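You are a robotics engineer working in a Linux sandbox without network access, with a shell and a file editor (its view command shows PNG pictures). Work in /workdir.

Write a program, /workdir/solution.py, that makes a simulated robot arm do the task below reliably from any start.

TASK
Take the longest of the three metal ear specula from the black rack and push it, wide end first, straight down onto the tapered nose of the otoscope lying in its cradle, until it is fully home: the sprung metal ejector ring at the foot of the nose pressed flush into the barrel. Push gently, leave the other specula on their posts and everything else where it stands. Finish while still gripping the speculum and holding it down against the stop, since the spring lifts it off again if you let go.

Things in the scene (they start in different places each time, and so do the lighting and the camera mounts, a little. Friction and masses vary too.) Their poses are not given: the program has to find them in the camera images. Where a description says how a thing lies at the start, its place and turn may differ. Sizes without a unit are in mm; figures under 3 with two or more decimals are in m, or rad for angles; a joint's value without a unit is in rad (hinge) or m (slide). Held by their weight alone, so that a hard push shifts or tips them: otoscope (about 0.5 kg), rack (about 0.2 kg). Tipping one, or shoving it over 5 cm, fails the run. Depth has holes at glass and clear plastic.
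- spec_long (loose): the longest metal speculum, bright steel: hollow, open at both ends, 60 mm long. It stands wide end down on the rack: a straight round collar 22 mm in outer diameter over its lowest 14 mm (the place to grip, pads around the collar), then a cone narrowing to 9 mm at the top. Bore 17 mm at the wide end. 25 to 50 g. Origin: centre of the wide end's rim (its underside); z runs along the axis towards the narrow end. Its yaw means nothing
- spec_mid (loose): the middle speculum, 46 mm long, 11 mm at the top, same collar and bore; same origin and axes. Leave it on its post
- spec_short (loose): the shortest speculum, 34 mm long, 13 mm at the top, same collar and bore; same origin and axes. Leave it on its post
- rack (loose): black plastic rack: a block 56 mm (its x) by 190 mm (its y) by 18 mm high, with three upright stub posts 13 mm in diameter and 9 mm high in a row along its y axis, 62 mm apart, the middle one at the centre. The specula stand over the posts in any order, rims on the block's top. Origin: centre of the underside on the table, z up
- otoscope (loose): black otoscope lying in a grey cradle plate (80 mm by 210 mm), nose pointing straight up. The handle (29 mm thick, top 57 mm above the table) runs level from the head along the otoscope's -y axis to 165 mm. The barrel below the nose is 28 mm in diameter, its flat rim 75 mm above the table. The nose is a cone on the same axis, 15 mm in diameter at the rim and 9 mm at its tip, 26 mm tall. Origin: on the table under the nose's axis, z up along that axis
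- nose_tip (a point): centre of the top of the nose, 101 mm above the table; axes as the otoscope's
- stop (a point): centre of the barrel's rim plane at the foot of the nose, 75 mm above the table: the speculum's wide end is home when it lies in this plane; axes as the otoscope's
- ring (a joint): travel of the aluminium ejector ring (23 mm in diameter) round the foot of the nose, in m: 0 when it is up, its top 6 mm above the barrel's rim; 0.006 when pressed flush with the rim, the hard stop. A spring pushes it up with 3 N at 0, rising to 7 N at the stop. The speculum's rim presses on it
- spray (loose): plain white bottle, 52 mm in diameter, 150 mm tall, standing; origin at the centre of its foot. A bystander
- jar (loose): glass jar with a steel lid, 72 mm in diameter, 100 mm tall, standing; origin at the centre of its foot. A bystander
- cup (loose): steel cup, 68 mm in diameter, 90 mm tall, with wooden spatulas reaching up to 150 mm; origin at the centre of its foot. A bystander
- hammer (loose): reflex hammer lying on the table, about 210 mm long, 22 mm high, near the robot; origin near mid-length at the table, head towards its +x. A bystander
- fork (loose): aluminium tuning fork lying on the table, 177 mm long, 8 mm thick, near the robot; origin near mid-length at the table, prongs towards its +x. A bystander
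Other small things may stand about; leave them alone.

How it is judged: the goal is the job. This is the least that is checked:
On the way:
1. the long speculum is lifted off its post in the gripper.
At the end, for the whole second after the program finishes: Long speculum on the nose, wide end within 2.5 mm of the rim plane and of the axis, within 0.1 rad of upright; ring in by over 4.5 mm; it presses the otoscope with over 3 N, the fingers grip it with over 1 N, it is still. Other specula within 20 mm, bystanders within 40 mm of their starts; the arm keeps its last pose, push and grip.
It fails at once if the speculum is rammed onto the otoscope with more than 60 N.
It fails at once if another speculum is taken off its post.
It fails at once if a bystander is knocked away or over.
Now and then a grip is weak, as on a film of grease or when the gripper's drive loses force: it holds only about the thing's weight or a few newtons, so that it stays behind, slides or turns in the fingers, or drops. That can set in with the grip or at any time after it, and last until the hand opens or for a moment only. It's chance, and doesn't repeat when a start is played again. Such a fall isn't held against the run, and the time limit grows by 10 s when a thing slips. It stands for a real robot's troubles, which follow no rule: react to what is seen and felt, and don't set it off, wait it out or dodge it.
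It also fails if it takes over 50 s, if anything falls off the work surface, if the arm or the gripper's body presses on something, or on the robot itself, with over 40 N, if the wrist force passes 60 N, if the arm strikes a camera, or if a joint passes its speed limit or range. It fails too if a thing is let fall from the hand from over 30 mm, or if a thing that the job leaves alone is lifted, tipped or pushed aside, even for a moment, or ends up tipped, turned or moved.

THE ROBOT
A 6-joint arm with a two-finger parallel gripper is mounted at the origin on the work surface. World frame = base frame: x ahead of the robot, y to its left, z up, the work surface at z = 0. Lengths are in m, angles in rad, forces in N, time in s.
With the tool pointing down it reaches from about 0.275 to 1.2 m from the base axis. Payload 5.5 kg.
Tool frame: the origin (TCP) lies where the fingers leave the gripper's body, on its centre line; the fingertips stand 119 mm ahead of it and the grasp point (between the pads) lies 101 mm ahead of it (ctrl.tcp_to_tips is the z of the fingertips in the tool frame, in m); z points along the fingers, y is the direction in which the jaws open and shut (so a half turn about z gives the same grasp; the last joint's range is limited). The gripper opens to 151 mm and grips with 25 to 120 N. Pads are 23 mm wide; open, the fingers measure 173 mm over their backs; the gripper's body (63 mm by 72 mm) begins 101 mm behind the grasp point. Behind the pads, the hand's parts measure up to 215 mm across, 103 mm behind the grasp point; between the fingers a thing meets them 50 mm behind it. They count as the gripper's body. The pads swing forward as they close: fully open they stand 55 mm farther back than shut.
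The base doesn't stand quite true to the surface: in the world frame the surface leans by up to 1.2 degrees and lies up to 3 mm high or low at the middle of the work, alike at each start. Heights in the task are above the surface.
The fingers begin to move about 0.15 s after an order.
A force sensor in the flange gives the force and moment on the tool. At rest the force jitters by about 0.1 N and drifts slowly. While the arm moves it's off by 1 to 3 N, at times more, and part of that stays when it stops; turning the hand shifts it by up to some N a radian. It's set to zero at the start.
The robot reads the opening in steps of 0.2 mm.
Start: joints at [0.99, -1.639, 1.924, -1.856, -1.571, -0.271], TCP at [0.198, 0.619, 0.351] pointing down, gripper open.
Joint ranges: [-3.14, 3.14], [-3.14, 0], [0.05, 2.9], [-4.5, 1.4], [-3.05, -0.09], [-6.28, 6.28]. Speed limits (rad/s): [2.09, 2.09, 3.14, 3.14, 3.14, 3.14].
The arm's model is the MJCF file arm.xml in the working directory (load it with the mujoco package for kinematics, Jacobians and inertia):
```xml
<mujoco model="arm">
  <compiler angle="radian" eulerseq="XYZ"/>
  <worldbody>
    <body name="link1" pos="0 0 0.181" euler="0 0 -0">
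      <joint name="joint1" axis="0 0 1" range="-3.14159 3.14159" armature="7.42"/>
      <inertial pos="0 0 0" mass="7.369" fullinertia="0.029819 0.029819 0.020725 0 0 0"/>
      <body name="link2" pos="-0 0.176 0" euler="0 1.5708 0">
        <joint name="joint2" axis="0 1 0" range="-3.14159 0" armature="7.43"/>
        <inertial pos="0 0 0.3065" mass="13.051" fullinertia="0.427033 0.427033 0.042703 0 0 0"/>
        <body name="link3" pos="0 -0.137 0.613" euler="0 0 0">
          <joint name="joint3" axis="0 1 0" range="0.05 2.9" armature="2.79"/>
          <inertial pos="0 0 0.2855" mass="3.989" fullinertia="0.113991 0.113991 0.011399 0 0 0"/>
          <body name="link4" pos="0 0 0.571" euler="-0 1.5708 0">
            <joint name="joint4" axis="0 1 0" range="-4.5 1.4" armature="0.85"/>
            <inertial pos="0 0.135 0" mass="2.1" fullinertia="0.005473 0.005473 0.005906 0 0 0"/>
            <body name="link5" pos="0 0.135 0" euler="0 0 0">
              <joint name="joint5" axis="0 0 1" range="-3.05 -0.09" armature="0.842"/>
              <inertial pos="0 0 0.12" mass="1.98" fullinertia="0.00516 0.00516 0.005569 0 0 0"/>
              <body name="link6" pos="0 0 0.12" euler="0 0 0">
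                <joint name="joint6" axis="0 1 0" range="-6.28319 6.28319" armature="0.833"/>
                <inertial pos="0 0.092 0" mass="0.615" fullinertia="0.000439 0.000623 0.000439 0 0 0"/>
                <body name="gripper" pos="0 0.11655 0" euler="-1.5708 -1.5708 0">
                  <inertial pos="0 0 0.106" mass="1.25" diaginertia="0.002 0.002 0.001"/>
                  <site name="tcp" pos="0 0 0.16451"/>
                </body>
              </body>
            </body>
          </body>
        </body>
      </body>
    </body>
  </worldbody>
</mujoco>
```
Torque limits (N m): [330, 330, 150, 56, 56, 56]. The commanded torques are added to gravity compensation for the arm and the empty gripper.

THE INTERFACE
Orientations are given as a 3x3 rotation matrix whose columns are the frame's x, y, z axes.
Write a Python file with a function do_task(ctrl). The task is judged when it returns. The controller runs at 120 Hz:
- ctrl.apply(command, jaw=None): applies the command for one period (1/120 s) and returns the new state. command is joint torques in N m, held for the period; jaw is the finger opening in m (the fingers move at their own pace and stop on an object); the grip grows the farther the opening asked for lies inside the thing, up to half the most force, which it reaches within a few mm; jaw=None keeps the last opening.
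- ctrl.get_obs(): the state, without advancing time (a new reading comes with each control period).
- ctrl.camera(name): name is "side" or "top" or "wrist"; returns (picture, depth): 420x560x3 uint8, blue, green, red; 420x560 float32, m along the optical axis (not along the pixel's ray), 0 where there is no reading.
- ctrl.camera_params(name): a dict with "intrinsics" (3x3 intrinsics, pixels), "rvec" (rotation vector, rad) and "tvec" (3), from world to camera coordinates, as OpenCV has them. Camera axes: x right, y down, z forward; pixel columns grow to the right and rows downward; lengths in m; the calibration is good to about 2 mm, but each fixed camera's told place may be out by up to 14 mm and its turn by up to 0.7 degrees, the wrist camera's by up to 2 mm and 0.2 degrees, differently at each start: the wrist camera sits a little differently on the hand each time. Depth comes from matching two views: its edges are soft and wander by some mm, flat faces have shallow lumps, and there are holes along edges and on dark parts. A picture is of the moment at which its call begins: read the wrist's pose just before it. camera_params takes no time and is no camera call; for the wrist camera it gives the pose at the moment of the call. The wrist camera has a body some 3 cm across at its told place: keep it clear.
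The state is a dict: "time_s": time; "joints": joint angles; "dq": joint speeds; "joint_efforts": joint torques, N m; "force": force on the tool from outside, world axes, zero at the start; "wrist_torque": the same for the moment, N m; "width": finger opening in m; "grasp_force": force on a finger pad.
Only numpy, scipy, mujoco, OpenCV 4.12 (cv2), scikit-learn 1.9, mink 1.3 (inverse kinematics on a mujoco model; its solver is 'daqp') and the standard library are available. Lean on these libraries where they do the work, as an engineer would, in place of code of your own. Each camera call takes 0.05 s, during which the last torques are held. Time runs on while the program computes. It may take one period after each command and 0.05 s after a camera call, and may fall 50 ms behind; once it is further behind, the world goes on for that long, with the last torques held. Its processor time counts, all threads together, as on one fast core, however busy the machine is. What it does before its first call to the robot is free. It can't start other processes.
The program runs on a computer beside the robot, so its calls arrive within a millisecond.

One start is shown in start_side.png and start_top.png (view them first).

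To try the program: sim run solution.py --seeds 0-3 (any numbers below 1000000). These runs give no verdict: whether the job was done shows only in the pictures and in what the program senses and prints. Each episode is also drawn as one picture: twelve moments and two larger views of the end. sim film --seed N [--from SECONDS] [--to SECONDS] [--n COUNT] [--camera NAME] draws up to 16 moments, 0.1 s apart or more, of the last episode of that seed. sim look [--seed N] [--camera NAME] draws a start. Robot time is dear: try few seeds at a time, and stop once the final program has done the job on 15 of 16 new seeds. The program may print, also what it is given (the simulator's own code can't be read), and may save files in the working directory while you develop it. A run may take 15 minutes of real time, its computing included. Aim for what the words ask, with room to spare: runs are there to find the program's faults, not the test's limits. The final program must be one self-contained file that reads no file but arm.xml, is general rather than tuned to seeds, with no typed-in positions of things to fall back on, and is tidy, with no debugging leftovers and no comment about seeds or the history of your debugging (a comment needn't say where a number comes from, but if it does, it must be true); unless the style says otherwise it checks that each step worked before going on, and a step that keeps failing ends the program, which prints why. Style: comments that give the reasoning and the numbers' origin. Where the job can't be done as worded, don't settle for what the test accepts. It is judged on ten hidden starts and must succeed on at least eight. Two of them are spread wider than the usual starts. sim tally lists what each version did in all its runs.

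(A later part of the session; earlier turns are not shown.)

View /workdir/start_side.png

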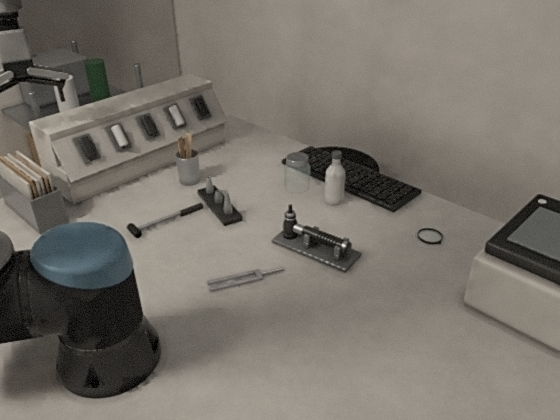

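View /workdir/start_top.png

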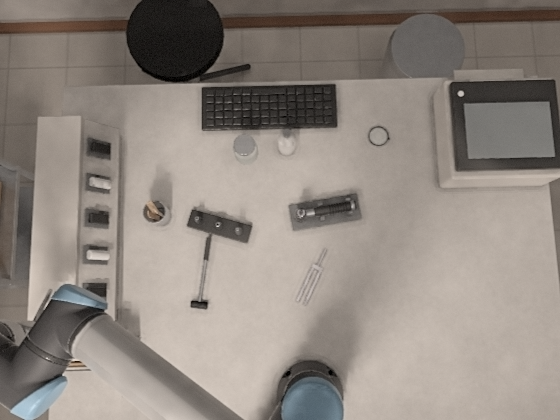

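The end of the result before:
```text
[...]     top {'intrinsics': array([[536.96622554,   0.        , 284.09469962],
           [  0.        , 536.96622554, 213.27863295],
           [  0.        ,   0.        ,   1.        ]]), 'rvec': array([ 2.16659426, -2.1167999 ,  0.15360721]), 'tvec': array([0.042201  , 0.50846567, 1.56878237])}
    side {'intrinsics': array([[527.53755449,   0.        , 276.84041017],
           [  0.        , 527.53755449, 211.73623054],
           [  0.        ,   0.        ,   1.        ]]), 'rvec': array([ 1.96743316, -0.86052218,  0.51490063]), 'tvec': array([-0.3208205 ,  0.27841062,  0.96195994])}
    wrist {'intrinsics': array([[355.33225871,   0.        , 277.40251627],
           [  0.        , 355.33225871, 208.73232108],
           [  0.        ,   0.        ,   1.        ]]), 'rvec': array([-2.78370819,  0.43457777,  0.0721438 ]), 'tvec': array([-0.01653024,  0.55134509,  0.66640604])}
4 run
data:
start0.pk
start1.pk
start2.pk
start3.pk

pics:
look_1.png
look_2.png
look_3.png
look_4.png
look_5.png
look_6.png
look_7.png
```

```bash
cd /workdir; cat > v.py <<'E'
import numpy as np,cv2,pickle,mujoco
def cloud(p,d):
    K=p['intrinsics'];R=cv2.Rodrigues(p['rvec'])[0];t=p['tvec']
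    v,u=np.indices(d.shape)
    P=np.stack([(u-K[0,2])/K[0,0]*d,(v-K[1,2])/K[1,1]*d,d],-1)
    return (P-t)@R
def hm(z,d,lo,hi):
    im=cv2.applyColorMap((np.clip((z-lo)/(hi-lo),0,1)*255).astype('u1'),cv2.COLORMAP_TURBO);im[d==0]=0;return im
E
python -c "
from v import *
rows=[]
for s in range(2):
  D=pickle.load(open(f'data/start{s}.pk','rb'))
  p,im,d=D['top'];P=cloud(p,d)
  rows.append(cv2.resize(np.hstack([im[100:320,130:430],hm(P[...,2],d,-.02,.12)[100:320,130:430]]),None,fx=3,fy=3,interpolation=0))
  print(P[220,220],P[210,325],P[300,400],P[150,420])
cv2.imwrite('m.png',np.vstack(rows))
m=mujoco.MjModel.from_xml_path('arm.xml');da=mujoco.MjData(m);da.qpos[:]=D['obs']['joints'];mujoco.mj_forward(m,da)
T=da.site_xpos[0];Rt=da.site_xmat[0].reshape(3,3);print(T,Rt)
p=D['wrist'][0];R=cv2.Rodrigues(p['rvec'])[0];c=-R.T@p['tvec'];print(Rt.T@(c-T),Rt.T@R.T)
for n in ['top','side']:
  p=D[n][0];R=cv2.Rodrigues(p['rvec'])[0];print(-R.T@p['tvec'])
"
```

View /workdir/m.png

```text
[ 5.07387832e-01  2.61064204e-01 -2.53552153e-04] [ 0.52600995 -0.05793421  0.02856886] [ 0.25601388 -0.27572499 -0.01669948] [ 0.71792374 -0.36399066 -0.01417164]
[0.48755861 0.24965481 0.00122985] [ 0.52698097 -0.07125627 -0.00588047] [ 0.25891913 -0.29930343 -0.00510265] [ 0.72305288 -0.36527194 -0.00365906]
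[0.19792992 0.61869846 0.34980309] [[ 3.04861617e-01  9.52396237e-01 -8.96076358e-04]
 [ 9.52395351e-01 -3.04862623e-01 -1.36982141e-03]
 [-1.57779294e-03 -4.35812988e-04 -9.99998660e-01]]
[ 0.08653793  0.0167073  -0.10416033] [[ 1.87683238e-05 -9.47439674e-01 -3.19934469e-01]
 [ 9.99999987e-01 -3.27793482e-05  1.55734325e-04]
 [-1.58036121e-04 -3.19934468e-01  9.47439661e-01]]
[0.26980069 0.04277187 1.62689106]
[-0.30270977 -0.68883667  0.73462646]
```

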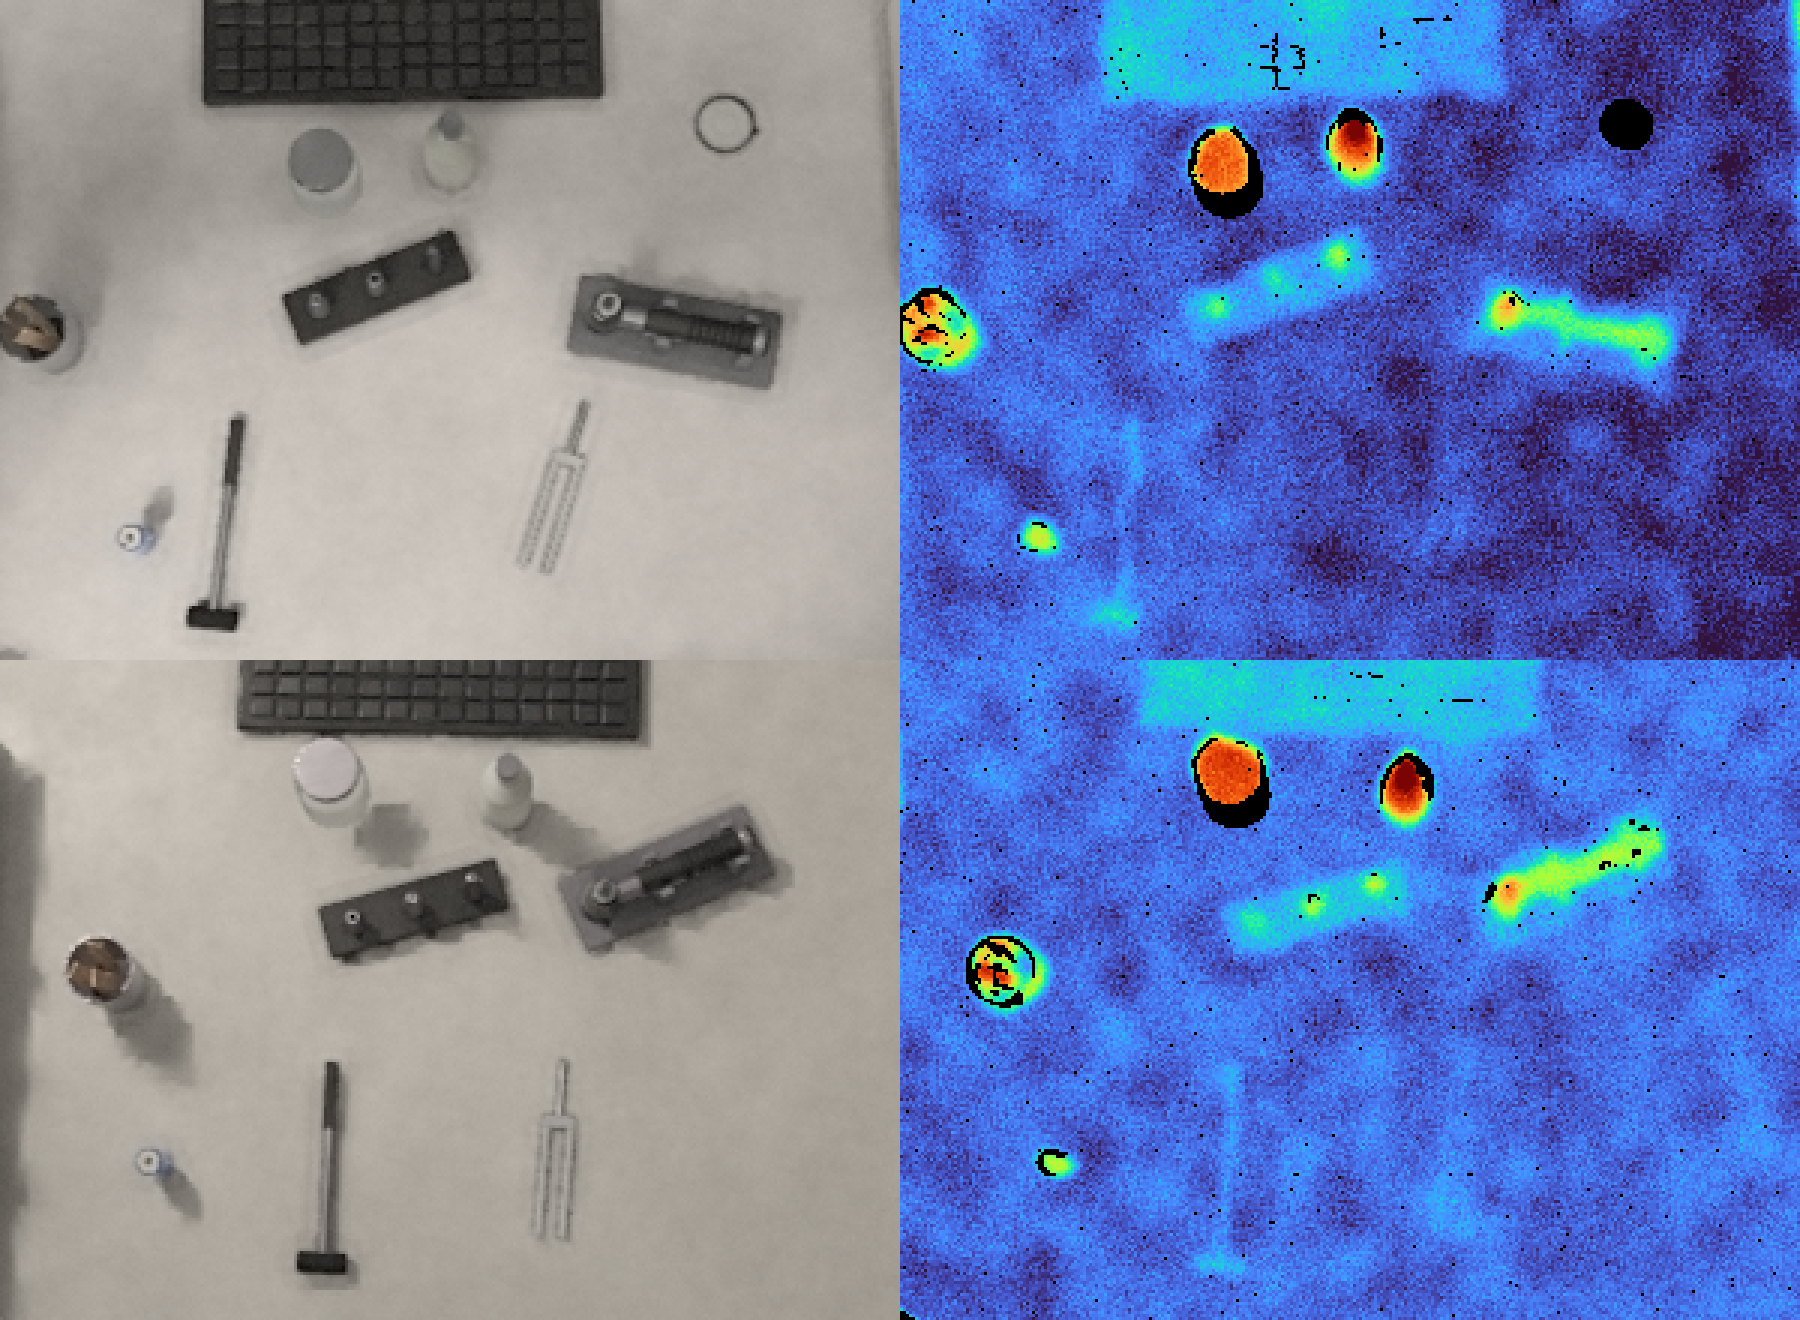

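```bash
cd /workdir; cat > base.py <<'E'
import os
from dataclasses import dataclass

import cv2
import mujoco
import numpy as np
from scipy import ndimage
from scipy.optimize import least_squares
from scipy.spatial.transform import Rotation

cv2.setNumThreads(1)
DT = 1 / 120
class Failure(Exception):
    pass
def unit(v):
    return v / np.linalg.norm(v)
def rot(v):
    return cv2.Rodrigues(np.asarray(v, float))[0]
def rotvec(R):
    return Rotation.from_matrix(R).as_rotvec()
def frame(z, x):
    z = unit(z); x = unit(x - z * (x @ z))
    return np.column_stack([x, np.cross(z, x), z])

class Arm:
    OMEGA=26.
    def __init__(self, ctrl):
        self.ctrl = ctrl
        self.model = mujoco.MjModel.from_xml_path('arm.xml')
        self.model.opt.gravity[:] = 0
        self.data = mujoco.MjData(self.model)
        self.obs = ctrl.get_obs()
        self.q = self.obs['joints'].copy()
        self.dq = np.zeros(6)
        self.integral = np.zeros(6)
        self.jaw = None
        self.log=[]
    def fk(self, q):
        self.data.qpos[:] = q
        mujoco.mj_kinematics(self.model, self.data)
        return self.data.site_xpos[0].copy(), self.data.site_xmat[0].reshape(3, 3).copy()
    def jacobian(self):
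        mujoco.mj_comPos(self.model, self.data)
        J = np.zeros((6, 6))
        mujoco.mj_jacSite(self.model, self.data, J[:3], J[3:], 0)
        return J
    def ik(self, p, R, q):
        q=q.copy()
        for _ in range(30):
            p0, R0 = self.fk(q)
            e = np.r_[p - p0, rotvec(R @ R0.T)]
            if np.abs(e).max() < 1e-7: return q
            s=np.linalg.solve(self.jacobian(), e)
            q += s*min(1,.5/np.abs(s).max())
        raise Failure('ik')
    def step(self, q, dq, ddq):
        o = self.obs; w=self.OMEGA
        e = q - o['joints']
        self.integral += e * DT
        d = self.data
        d.qpos[:], d.qvel[:] = o['joints'], o['dq']
        d.qacc[:] = ddq + w*w * (e + 6*self.integral) + 1.7 * w * (dq - o['dq'])
        mujoco.mj_inverse(self.model, d)
        self.log.append(np.r_[o['time_s'],q,o['joints'],o['dq'],d.qfrc_inverse,o['force'],o['width'],o['grasp_force']])
        self.obs = self.ctrl.apply(d.qfrc_inverse.copy(), self.jaw)
        self.q=q
    def hold(self,T):
        for _ in range(round(T/DT)): self.step(self.q,np.zeros(6),np.zeros(6))
    def move(self,p,R,T):
        p0,R0=self.fk(self.q); rv=rotvec(R@R0.T); n=round(T/DT)
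        qp=self.q;qc=self.q
        for i in range(1,n+2):
            u=min(i/n,1); s=u**3*(10-15*u+6*u*u)
            qn=self.ik(p0+s*(p-p0),rot(s*rv)@R0,qc)
            self.step(qc,(qn-qp)/2/DT,(qn-2*qc+qp)/DT**2)
            qp,qc=qc,qn

class View:
    def __init__(self, params, picture, depth):
        self.K = params['intrinsics']; self.R = rot(np.ravel(params['rvec']))
        self.centre = -self.R.T @ np.ravel(params['tvec'])
        self.picture=picture; self.depth=depth
        self.grey=cv2.cvtColor(picture,cv2.COLOR_BGR2GRAY).astype(np.float32)
    def project(self,P):
        c=(P-self.centre)@self.R.T
        return c[...,:2]/c[...,2:]*self.K[0,0]+self.K[:2,2]
    def cloud(self):
        v,u=np.indices(self.depth.shape); d=self.depth; K=self.K
        return np.stack([(u-K[0,2])/K[0,0]*d,(v-K[1,2])/K[1,1]*d,d],-1)@self.R+self.centre

def fit_plane(P):
    A=np.c_[P[:,:2],np.ones(len(P))]
    c=np.array([0,0,np.median(P[:,2])])
    for tol in (.02,.01,.006,.004,.004):
        k=np.abs(A@c-P[:,2])<tol
        c=np.linalg.lstsq(A[k],P[k,2],rcond=None)[0]
    return c

def coarse(view):
    P=view.cloud(); ok=view.depth>0
    area=ok&(P[...,0]>.25)&(P[...,0]<.95)&(np.abs(P[...,1])<.55)
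    c=fit_plane(P[area][::7])
    h=P[...,2]-P[...,:2]@c[:2]-c[2]
    table=np.median(view.grey[area])
    dark=(view.grey<.62*table)&((P[...,0]>.25)|~ok)
    dark=cv2.morphologyEx(dark.astype('u1'),cv2.MORPH_CLOSE,np.ones((3,3)))
    dark=cv2.morphologyEx(dark,cv2.MORPH_OPEN,np.ones((7,7)))
    lab,n=ndimage.label(dark); out=[]
    for i in range(1,n+1):
        m=(lab==i)&area
        if m.sum()<500: continue
        Q=P[m][:,:2];mu=Q.mean(0);w,V=np.linalg.eigh(np.cov(Q.T))
        out.append((mu,np.sqrt(12*w),V[:,1],np.median(h[m]),Q[h[m]>np.percentile(h[m],97)].mean(0)))
    return c,out
E
cat base.py > cap.py; cat >> cap.py <<'E'
import pickle
def do_task(ctrl):
    a=Arm(ctrl); D={}
    def shot(n,key):
        p=ctrl.camera_params(n); q=ctrl.get_obs()['joints']; D[key]=(p,)+tuple(ctrl.camera(n))+(q,); a.obs=ctrl.get_obs(); return View(*D[key][:3])
    c,out=coarse(shot('top','top')); print(c,out)
    rack=min(out,key=lambda o:np.abs(o[1]-[.056,.19]).sum())
    oto=min([o for o in out if o is not rack],key=lambda o:np.abs(o[1]-[.08,.21]).sum())
    p,R=a.fk(a.q)
    dn=np.array([0,0,-1.])
    a.jaw=.045
    a.move(p+[0,0,.05],R,.5)
    first=True
    for name,xy,z in (('rack',rack[0],.30),('oto',oto[4],.30)):
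        for k,yaw in enumerate((np.pi/2,0,-np.pi/2) if first else (-np.pi/2,0,np.pi/2)):
            a.move(np.r_[xy,z],frame(dn,np.array([np.cos(yaw),np.sin(yaw),0])),2.2 if k==0 else 1.3)
            a.hold(.3); shot('wrist',name+str(k)); a.hold(.1)
        first=False
    D['log']=np.array(a.log)
    pickle.dump(D,open(f'/workdir/data/cap{int(rack[0][0]*1000)}.pk','wb'))
E
python -c "
from base import *
import pickle
for s in range(4):
  D=pickle.load(open(f'data/start{s}.pk','rb'));c,o=coarse(View(*D['top']));print(c)
  for x in o:print('  ',x)
"
sim run cap.py --seeds 0-1; ls data
```

```text
[ 0.00365335  0.01478871 -0.01037456]
   (array([ 0.73260857, -0.45620514]), array([0.16240385, 0.31815836]), array([-0.99745807,  0.07125584]), np.float64(0.15770046194122317), array([ 0.71661723, -0.46776153]))
   (array([0.84446601, 0.12253524]), array([0.14228983, 0.41739053]), array([-0.0042031 ,  0.99999117]), np.float64(0.01729488123445934), array([0.85406777, 0.15981136]))
   (array([0.57959031, 0.15146297]), array([0.05580511, 0.18332353]), array([-0.33785367,  0.94119865]), np.float64(0.017467668635155597), array([0.59938416, 0.09935185]))
   (array([ 0.53387247, -0.14918925]), array([0.06950187, 0.19703276]), array([0.21697192, 0.97617784]), np.float64(0.02931980101189388), array([ 0.53961069, -0.07653238]))
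[ 0.00521424 -0.00164429 -0.00417099]
   (array([0.85728811, 0.08204785]), array([0.14218454, 0.42096697]), array([-0.00827262,  0.99996578]), np.float64(0.016099540358035725), array([0.85098708, 0.13481401]))
   (array([ 0.74161343, -0.4770091 ]), array([0.12044974, 0.31199073]), array([-0.99957902,  0.02901343]), np.float64(0.15755742700849829), array([ 0.71159608, -0.48817458]))
   (array([0.44862308, 0.53272408]), array([0.03444881, 0.45236311]), array([-0.99966012, -0.02607001]), np.float64(0.003091005399757615), array([0.53335065, 0.53369193]))
   (array([ 0.63571976, -0.15850206]), array([0.06804611, 0.18674288]), array([-0.3522088 ,  0.93592145]), np.float64(0.027073857805418287), array([ 0.61371124, -0.0868076 ]))
   (array([0.60143175, 0.10539013]), array([0.05886219, 0.18632606]), array([-0.28884739,  0.95737515]), np.float64(0.016822820289404978), array([0.61507592, 0.06932022]))
   (array([0.26293157, 0.4190324 ]), array([0.02444403, 0.10266913]), array([0.04709583, 0.99889038]), np.float64(0.6766026877378868), array([0.25249203, 0.3984337 ]))
[0.01088881 0.00838119 0.00066684]
   (array([0.86952222, 0.10266146]), array([0.14052203, 0.41876651]), array([0.00431221, 0.9999907 ]), np.float64(0.017465938056031957), array([0.86274243, 0.16297574]))
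   (array([ 0.75706295, -0.46638803]), array([0.13493176, 0.31363391]), array([-0.99764442,  0.0685974 ]), np.float64(0.15696090076917624), array([ 0.75852552, -0.47754609]))
   (array([0.45291677, 0.51495187]), array([0.12447637, 0.38121845]), array([-0.99838631,  0.05678716]), np.float64(0.001630635304937823), array([0.50711363, 0.46390661]))
   (array([0.52350457, 0.06801654]), array([0.0555752, 0.1883776]), array([0.31306168, 0.9497328 ]), np.float64(0.014617398515366585), array([0.53149522, 0.09933913]))
   (array([ 0.45279236, -0.17454881]), array([0.08024289, 0.20467351]), array([0.14687536, 0.98915501]), np.float64(0.019593009461378888), array([ 0.46185858, -0.10329928]))
   (array([0.27128853, 0.40608666]), array([0.04012738, 0.07118946]), array([0.24147569, 0.97040687]), np.float64(0.6745735142841763), array([0.25186501, 0.40329271]))
[0.003295   0.00717675 0.00121761]
   (array([ 0.7473591 , -0.46940031]), array([0.13226723, 0.31339308]), array([-0.99741222,  0.07189483]), np.float64(0.15741947043774968), array([ 0.72931574, -0.47834735]))
   (array([0.86318793, 0.09757087]), array([0.13970027, 0.41665832]), array([0.01353001, 0.99990847]), np.float64(0.017562657957104613), array([0.86359046, 0.06300048]))
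   (array([ 0.45217991, -0.14019255]), array([0.08008538, 0.19563552]), array([0.42644144, 0.90451518]), np.float64(0.018334007927911736), array([ 0.48456046, -0.06808988]))
   (array([0.45081661, 0.21068327]), array([0.05656006, 0.18635704]), array([0.38423655, 0.92323468]), np.float64(0.016629487565414852), array([0.45452616, 0.22139144]))
   (array([0.26633577, 0.40432116]), array([0.02914519, 0.04932186]), array([-0.16974099,  0.98548871]), np.float64(0.67410945494549), array([0.25182422, 0.40624738]))
seed 0: ran (14.21 s)
  peaks (forces smoothed over 0.04 s; joint_speed as a share of its limit): {'wrist_N': 2.01, 'joint_speed': 0.72}
  printed:
    [0.003295   0.00717675 0.00121761] [(array([ 0.7473591 , -0.46940031]), array([0.13226723, 0.31339308]), array([-0.99741222,  0.07189483]), np.float64(0.15741947043774968), array([ 0.72931574, -0.47834735])), (array([0.86318793, 0.09757087]), array([0.13970027, 0.41665832]), array([0.01353001, 0.99990847]), np.float64(0.017562657957104613), array([0.86359046, 0.06300048])), (array([ 0.45217991, -0.14019255]), array([0.08008538, 0.19563552]), array([0.42644144, 0.90451518]), np.float64(0.018334007927911736), array([ 0.48456046, -0.06808988])), (array([0.45081661, 0.21068327]), array([0.05656006, 0.18635704]), array([0.38423655, 0.92323468]), np.float64(0.016629487565414852), array([0.45452616, 0.22139144])), (array([0.26633577, 0.40432116]), array([0.02914519, 0.04932186]), array([-0.16974099,  0.98548871]), np.float64(0.67410945494549), array([0.25182422, 0.40624738]))]
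seed 1: ran (14.21 s)
  peaks (forces smoothed over 0.04 s; joint_speed as a share of its limit): {'wrist_N': 2.05, 'joint_speed': 0.72}
  printed:
    [ 0.00365335  0.01478871 -0.01037456] [(array([ 0.73260857, -0.45620514]), array([0.16240385, 0.31815836]), array([-0.99745807,  0.07125584]), np.float64(0.15770046194122317), array([ 0.71661723, -0.46776153])), (array([0.84446601, 0.12253524]), array([0.14228983, 0.41739053]), array([-0.0042031 ,  0.99999117]), np.float64(0.01729488123445934), array([0.85406777, 0.15981136])), (array([0.57959031, 0.15146297]), array([0.05580511, 0.18332353]), array([-0.33785367,  0.94119865]), np.float64(0.017467668635155597), array([0.59938416, 0.09935185])), (array([ 0.53387247, -0.14918925]), array([0.06950187, 0.19703276]), array([0.21697192, 0.97617784]), np.float64(0.02931980101189388), array([ 0.53961069, -0.07653238]))]
seed 0 drawn, picture: /workdir/pics/film_6_0.png
seed 1 drawn, picture: /workdir/pics/film_6_1.png
2 run
cap450.pk
cap579.pk
start0.pk
start1.pk
start2.pk
start3.pk
```

```bash
cd /workdir; python -c "
from v import *
from base import *
np.set_printoptions(precision=3,suppress=True,linewidth=170)
for f in ['450','579']:
  D=pickle.load(open(f'data/cap{f}.pk','rb'));rows=[]
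  for n in ['rack','oto']:
    V=[View(*D[n+str(k)][:3]) for k in range(3)]
    rows+=[np.hstack([v.picture for v in V]),np.hstack([hm(v.cloud()[...,2],v.depth,-.01,.11) for v in V])]
    for v in V:
      P=v.cloud();print(fit_plane(P[(v.depth>.3)][::7])*1000)
  cv2.imwrite(f'm{f}.png',np.vstack(rows))
L=D['log']
for r in L[::24]:print(r[0].round(2),(r[1:7]-r[7:13])*1e3,r[19:25],r[25:])
"
```

View /workdir/m450.png

View /workdir/m579.png

```text
[ 2.367  3.972 -1.979]
[ 4.337  7.551 -3.606]
[ 7.921  5.439 -4.811]
[ 8.119  5.509 -4.768]
[ 4.395  7.537 -2.825]
[ 2.359  4.138 -2.05 ]
[ 4.431  3.7   -4.77 ]
[ 4.067  5.322 -4.814]
[ 5.849  5.578 -5.909]
[ 5.907  5.711 -5.69 ]
[ 4.157  5.486 -4.746]
[ 4.35  3.73 -4.98]
0.05 [ 0.     0.002  0.004 -0.009 -0.003  0.002] [ 0.587  0.463  0.317  0.1   -0.03  -0.006] [-0.032  0.014  0.256  0.151  0.   ]
0.25 [-0.013  0.08   0.1    0.097 -0.034  0.016] [ 0.19  -3.705 -4.8    0.874 -0.037  0.033] [ 0.761  0.471 -2.321  0.146  0.   ]
0.45 [-0.029 -0.039 -0.02   0.05   0.004 -0.02 ] [ 0.128  9.004  9.728 -1.1    0.057 -0.014] [-0.335  0.358  2.258  0.119  0.   ]
0.65 [-0.002 -0.016 -0.009 -0.149  0.004 -0.028] [-4.697 -2.115  1.189 -0.054 -0.115 -0.454] [-0.249  0.479 -0.585  0.081  0.   ]
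0.85 [-0.032 -0.008  0.033 -0.067  0.019 -0.051] [-10.708  -5.611   1.953  -0.11   -0.114  -1.202] [-1.003  1.098  0.241  0.048  0.   ]
1.05 [-0.076 -0.006  0.025 -0.023  0.038 -0.144] [-14.617  -5.111   1.825  -0.086  -0.27   -1.635] [-1.638  1.096  1.087  0.045  0.   ]
1.25 [-0.112 -0.057  0.079  0.036  0.037 -0.155] [-15.075   0.403   1.968  -0.054  -0.083  -1.766] [-0.392  1.535  0.467  0.045  0.   ]
1.45 [-0.107 -0.025  0.003  0.002  0.049 -0.168] [-12.742   4.737  -0.261  -0.106  -0.086  -1.475] [ 1.715  2.496 -0.577  0.045  0.   ]
1.65 [-0.046 -0.02   0.005 -0.034  0.002 -0.08 ] [-5.521  8.877 -1.748 -0.398 -0.019 -0.647] [-0.226  3.127 -0.565  0.045  0.   ]
1.85 [-0.017  0.048 -0.033 -0.008 -0.008 -0.028] [ 3.854  6.957 -1.803 -0.104  0.11   0.275] [2.039 1.692 2.859 0.045 0.   ]
2.05 [ 0.082  0.032 -0.026  0.006 -0.033  0.092] [ 9.212  1.218 -1.316  0.089  0.125  0.777] [1.782 1.1   0.086 0.045 0.   ]
2.25 [ 0.127  0.081 -0.02   0.032 -0.023  0.141] [10.208 -3.607  1.143  0.324  0.161  0.979] [ 3.474  1.376 -0.785  0.045  0.   ]
2.45 [ 0.071  0.003 -0.008 -0.003 -0.025  0.155] [ 9.008 -6.789  0.904  0.216  0.232  0.886] [ 2.146  0.529 -0.092  0.045  0.   ]
2.65 [ 0.07   0.008 -0.008  0.013 -0.038  0.113] [ 4.261 -3.466  0.253  0.099  0.022  0.411] [1.865 1.912 0.379 0.045 0.   ]
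2.85 [ 0.043 -0.037 -0.003  0.019 -0.011  0.099] [-0.199  0.927  0.266  0.096 -0.018  0.047] [1.54  2.215 0.058 0.045 0.   ]
3.05 [-0.003  0.022 -0.019  0.036  0.008 -0.002] [-0.606  0.369 -0.984 -0.084 -0.111 -0.026] [ 1.255  2.024 -0.036  0.045  0.   ]
3.3 [-0.009 -0.012  0.003  0.004 -0.035  0.079] [-0.037  0.06  -0.023  0.077 -0.15   2.564] [ 0.786  1.677 -0.176  0.045  0.   ]
3.5 [ 0.009  0.024  0.007 -0.023 -0.004  0.228] [-0.927  0.488 -0.132 -0.133  0.125  5.046] [ 0.989  1.657 -0.371  0.045  0.   ]
3.7 [ 0.013 -0.016  0.01   0.004 -0.013  0.438] [-0.187  0.28   0.087 -0.034 -0.011  3.775] [-0.901 -0.415 -1.007  0.045  0.   ]
3.9 [ 0.025  0.002 -0.018  0.009  0.009  0.316] [ 0.038  0.141  0.219  0.035 -0.     0.581] [-4.593 -1.011 -0.284  0.045  0.   ]
4.1 [-0.014 -0.01  -0.021 -0.009 -0.001 -0.005] [-0.589  0.168 -0.172 -0.07  -0.018 -2.615] [-6.9   -0.61  -0.469  0.045  0.   ]
4.3 [ 0.009  0.038 -0.002 -0.019  0.023 -0.351] [ 0.718  0.455 -0.521 -0.012  0.003 -3.878] [-7.993  0.248  0.112  0.045  0.   ]
4.5 [ 0.01   0.012 -0.013 -0.015 -0.019 -0.404] [-0.268  0.4   -0.744 -0.08  -0.092 -0.42 ] [-8.328  0.311  0.43   0.045  0.   ]
4.7 [-0.027  0.002 -0.012  0.002  0.004 -0.194] [ 0.266 -0.228  0.13   0.044 -0.013  0.026] [-8.934 -0.183 -0.326  0.045  0.   ]
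4.95 [ 0.031  0.05  -0.007  0.038 -0.047 -0.002] [-0.429  0.365  0.251 -0.016  0.015 -0.002] [-8.549 -0.343 -0.265  0.045  0.   ]
5.15 [-0.004 -0.012  0.012 -0.037  0.024  0.122] [-0.713  0.273 -0.211 -0.053  0.013  4.291] [-8.504  0.108  0.439  0.045  0.   ]
5.35 [-0.003 -0.019  0.02   0.011  0.014  0.336] [ 0.722 -0.645 -0.786 -0.095  0.1    4.67 ] [-9.887  0.15  -0.06   0.045  0.   ]
5.55 [-0.    -0.031 -0.036 -0.018 -0.018  0.414] [-0.095 -0.242 -0.443 -0.031 -0.019  2.469] [-10.073   3.158   0.446   0.045   0.   ]
5.75 [-0.017  0.023  0.027  0.    -0.019  0.161] [-0.196  0.713  0.484  0.085 -0.012 -1.064] [-11.067   8.242  -0.488   0.045   0.   ]
5.95 [-0.028  0.012 -0.002 -0.007 -0.022 -0.158] [-0.764  0.967 -0.379 -0.029 -0.059 -3.653] [-11.652   9.327  -0.656   0.045   0.   ]
6.15 [ 0.025  0.026 -0.01  -0.024  0.012 -0.419] [ 0.044  1.117  0.245  0.045  0.031 -2.929] [-10.262  10.175  -0.333   0.045   0.   ]
6.35 [-0.009 -0.013  0.012  0.022 -0.024 -0.394] [-0.537  0.266  0.394  0.064 -0.063  0.003] [-10.432   9.761  -0.441   0.045   0.   ]
6.55 [ 0.02   0.001 -0.014  0.013 -0.015 -0.103] [0.239 0.726 0.26  0.042 0.077 0.006] [-10.161  10.151  -0.218   0.045   0.   ]
6.8 [ 0.009 -0.049  0.03  -0.026 -0.059 -0.005] [-1.363 -0.623  0.278 -0.01  -0.065 -0.112] [-10.338  10.501  -0.522   0.045   0.   ]
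7.0 [ 0.032  0.028 -0.003 -0.026  0.023 -0.03 ] [-4.167 -0.366  0.988  0.095 -0.11  -0.38 ] [-9.763 10.582  0.184  0.045  0.   ]
7.2 [-0.059 -0.027  0.038  0.01   0.012 -0.033] [-5.358 -2.576  0.598  0.099 -0.06  -0.536] [-10.372  10.67   -0.31    0.045   0.   ]
7.4 [-0.062 -0.031  0.037 -0.008  0.012 -0.064] [-5.465 -0.664  0.573 -0.056 -0.095 -0.581] [-9.699 10.058  0.082  0.045  0.   ]
7.6 [-0.012  0.014  0.021  0.009  0.014 -0.033] [-4.481 -0.03   0.232  0.02  -0.067 -0.427] [-9.897 10.563 -0.416  0.045  0.   ]
7.8 [-0.053  0.018 -0.002  0.007 -0.046  0.   ] [-2.666  1.083 -0.005 -0.018 -0.128 -0.237] [-10.825   9.991   1.477   0.045   0.   ]
8.0 [-0.01   0.01   0.009 -0.006  0.025 -0.025] [-0.135  0.984 -0.508 -0.021  0.037 -0.128] [-10.453  10.598   0.697   0.045   0.   ]
8.2 [ 0.02   0.016 -0.004  0.017 -0.022  0.045] [ 3.089  0.464 -0.247  0.04  -0.004  0.212] [-9.892 11.077 -0.698  0.045  0.   ]
8.4 [ 0.014 -0.    -0.011 -0.003 -0.001  0.016] [ 3.566 -0.225  0.043 -0.033  0.189  0.299] [-9.363  9.8    0.352  0.045  0.   ]
8.6 [ 0.059  0.022 -0.017 -0.008 -0.008  0.068] [ 4.753 -1.283 -0.306 -0.033  0.032  0.255] [-10.527  10.434  -0.508   0.045   0.   ]
8.8 [ 0.036  0.003  0.02  -0.018  0.007  0.041] [ 2.965 -0.357 -0.233  0.028 -0.013  0.223] [-10.048  10.104  -0.222   0.045   0.   ]
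9.0 [ 0.017 -0.005 -0.005 -0.013 -0.007  0.012] [ 0.183  0.224 -0.03  -0.023 -0.055 -0.009] [-9.861 10.156  0.538  0.045  0.   ]
9.2 [ 0.004  0.011  0.001 -0.029  0.011  0.024] [-0.051  0.704  0.446  0.034  0.104 -0.056] [-10.039  10.378   0.057   0.045   0.   ]
9.45 [-0.063  0.055 -0.055  0.01   0.036 -0.089] [-0.402  0.055 -0.077 -0.016 -0.014 -2.004] [-10.324  10.373   0.182   0.045   0.   ]
9.65 [-0.016  0.017 -0.007  0.01   0.02  -0.174] [-0.425 -0.374  0.182  0.013  0.021 -4.851] [-9.896  9.17   0.108  0.045  0.   ]
9.85 [-0.002  0.016  0.004 -0.014 -0.003 -0.445] [-0.537  1.485 -0.526  0.002  0.037 -4.081] [-11.181   7.41    0.597   0.045   0.   ]
10.05 [-0.001  0.004  0.02   0.005  0.006 -0.367] [-0.144 -0.563 -0.361 -0.086 -0.027 -1.105] [-9.644  5.237  1.126  0.045  0.   ]
10.25 [ 0.027  0.012  0.005 -0.012 -0.004 -0.012] [-0.02  -0.134  0.113 -0.028  0.065  2.315] [-9.638  1.862  0.707  0.045  0.   ]
10.45 [-0.017  0.027  0.021  0.016 -0.016  0.325] [-0.44   0.123 -0.234 -0.067 -0.032  3.876] [-8.486  0.808  1.215  0.045  0.   ]
10.65 [-0.012 -0.014 -0.003 -0.006 -0.015  0.443] [-0.467 -0.561 -0.586 -0.105 -0.113  1.233] [-8.041  0.348  0.015  0.045  0.   ]
10.85 [ 0.008 -0.015  0.02  -0.004  0.013  0.286] [-0.191 -1.303 -0.252 -0.044 -0.022 -0.039] [-8.241  0.283 -0.042  0.045  0.   ]
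11.1 [ 0.067 -0.078 -0.295 -0.129  0.1   -0.016] [-0.471 -0.69  -0.896 -0.039 -0.034  0.059] [-8.134  0.256 -0.11   0.045  0.   ]
11.3 [-0.043  0.046  0.099  0.063 -0.003 -0.112] [-0.309  2.027  0.259  0.051 -0.003 -3.921] [-8.228  0.241 -0.29   0.045  0.   ]
11.5 [-0.001 -0.009 -0.01   0.014 -0.005 -0.337] [ 0.356  0.103  0.165 -0.044  0.071 -4.944] [-7.162 -0.766 -0.254  0.045  0.   ]
11.7 [ 0.026  0.021  0.019 -0.023 -0.018 -0.431] [ 0.315  0.565 -0.324 -0.054  0.02  -2.726] [-5.256 -1.189 -1.009  0.045  0.   ]
11.9 [-0.007 -0.009 -0.    -0.004  0.004 -0.219] [-1.005 -0.485  0.024 -0.056 -0.039  0.544] [-1.814  0.101  1.353  0.045  0.   ]
12.1 [ 0.006  0.004  0.01  -0.011 -0.021  0.149] [ 0.027  1.343  0.584  0.104 -0.11   3.433] [ 1.875  1.564 -1.269  0.045  0.   ]
12.3 [-0.011  0.038 -0.003  0.058  0.022  0.425] [0.907 0.824 0.125 0.097 0.041 3.381] [1.877 2.095 0.761 0.045 0.   ]
12.5 [-0.005 -0.023  0.008 -0.016  0.015  0.398] [-0.615 -0.047  0.201 -0.021  0.092  0.073] [1.648 1.898 0.026 0.045 0.   ]
12.7 [ 0.024 -0.022  0.005 -0.001 -0.018  0.102] [-0.084 -0.744 -0.19  -0.061 -0.023 -0.063] [1.473 1.73  0.415 0.045 0.   ]
```

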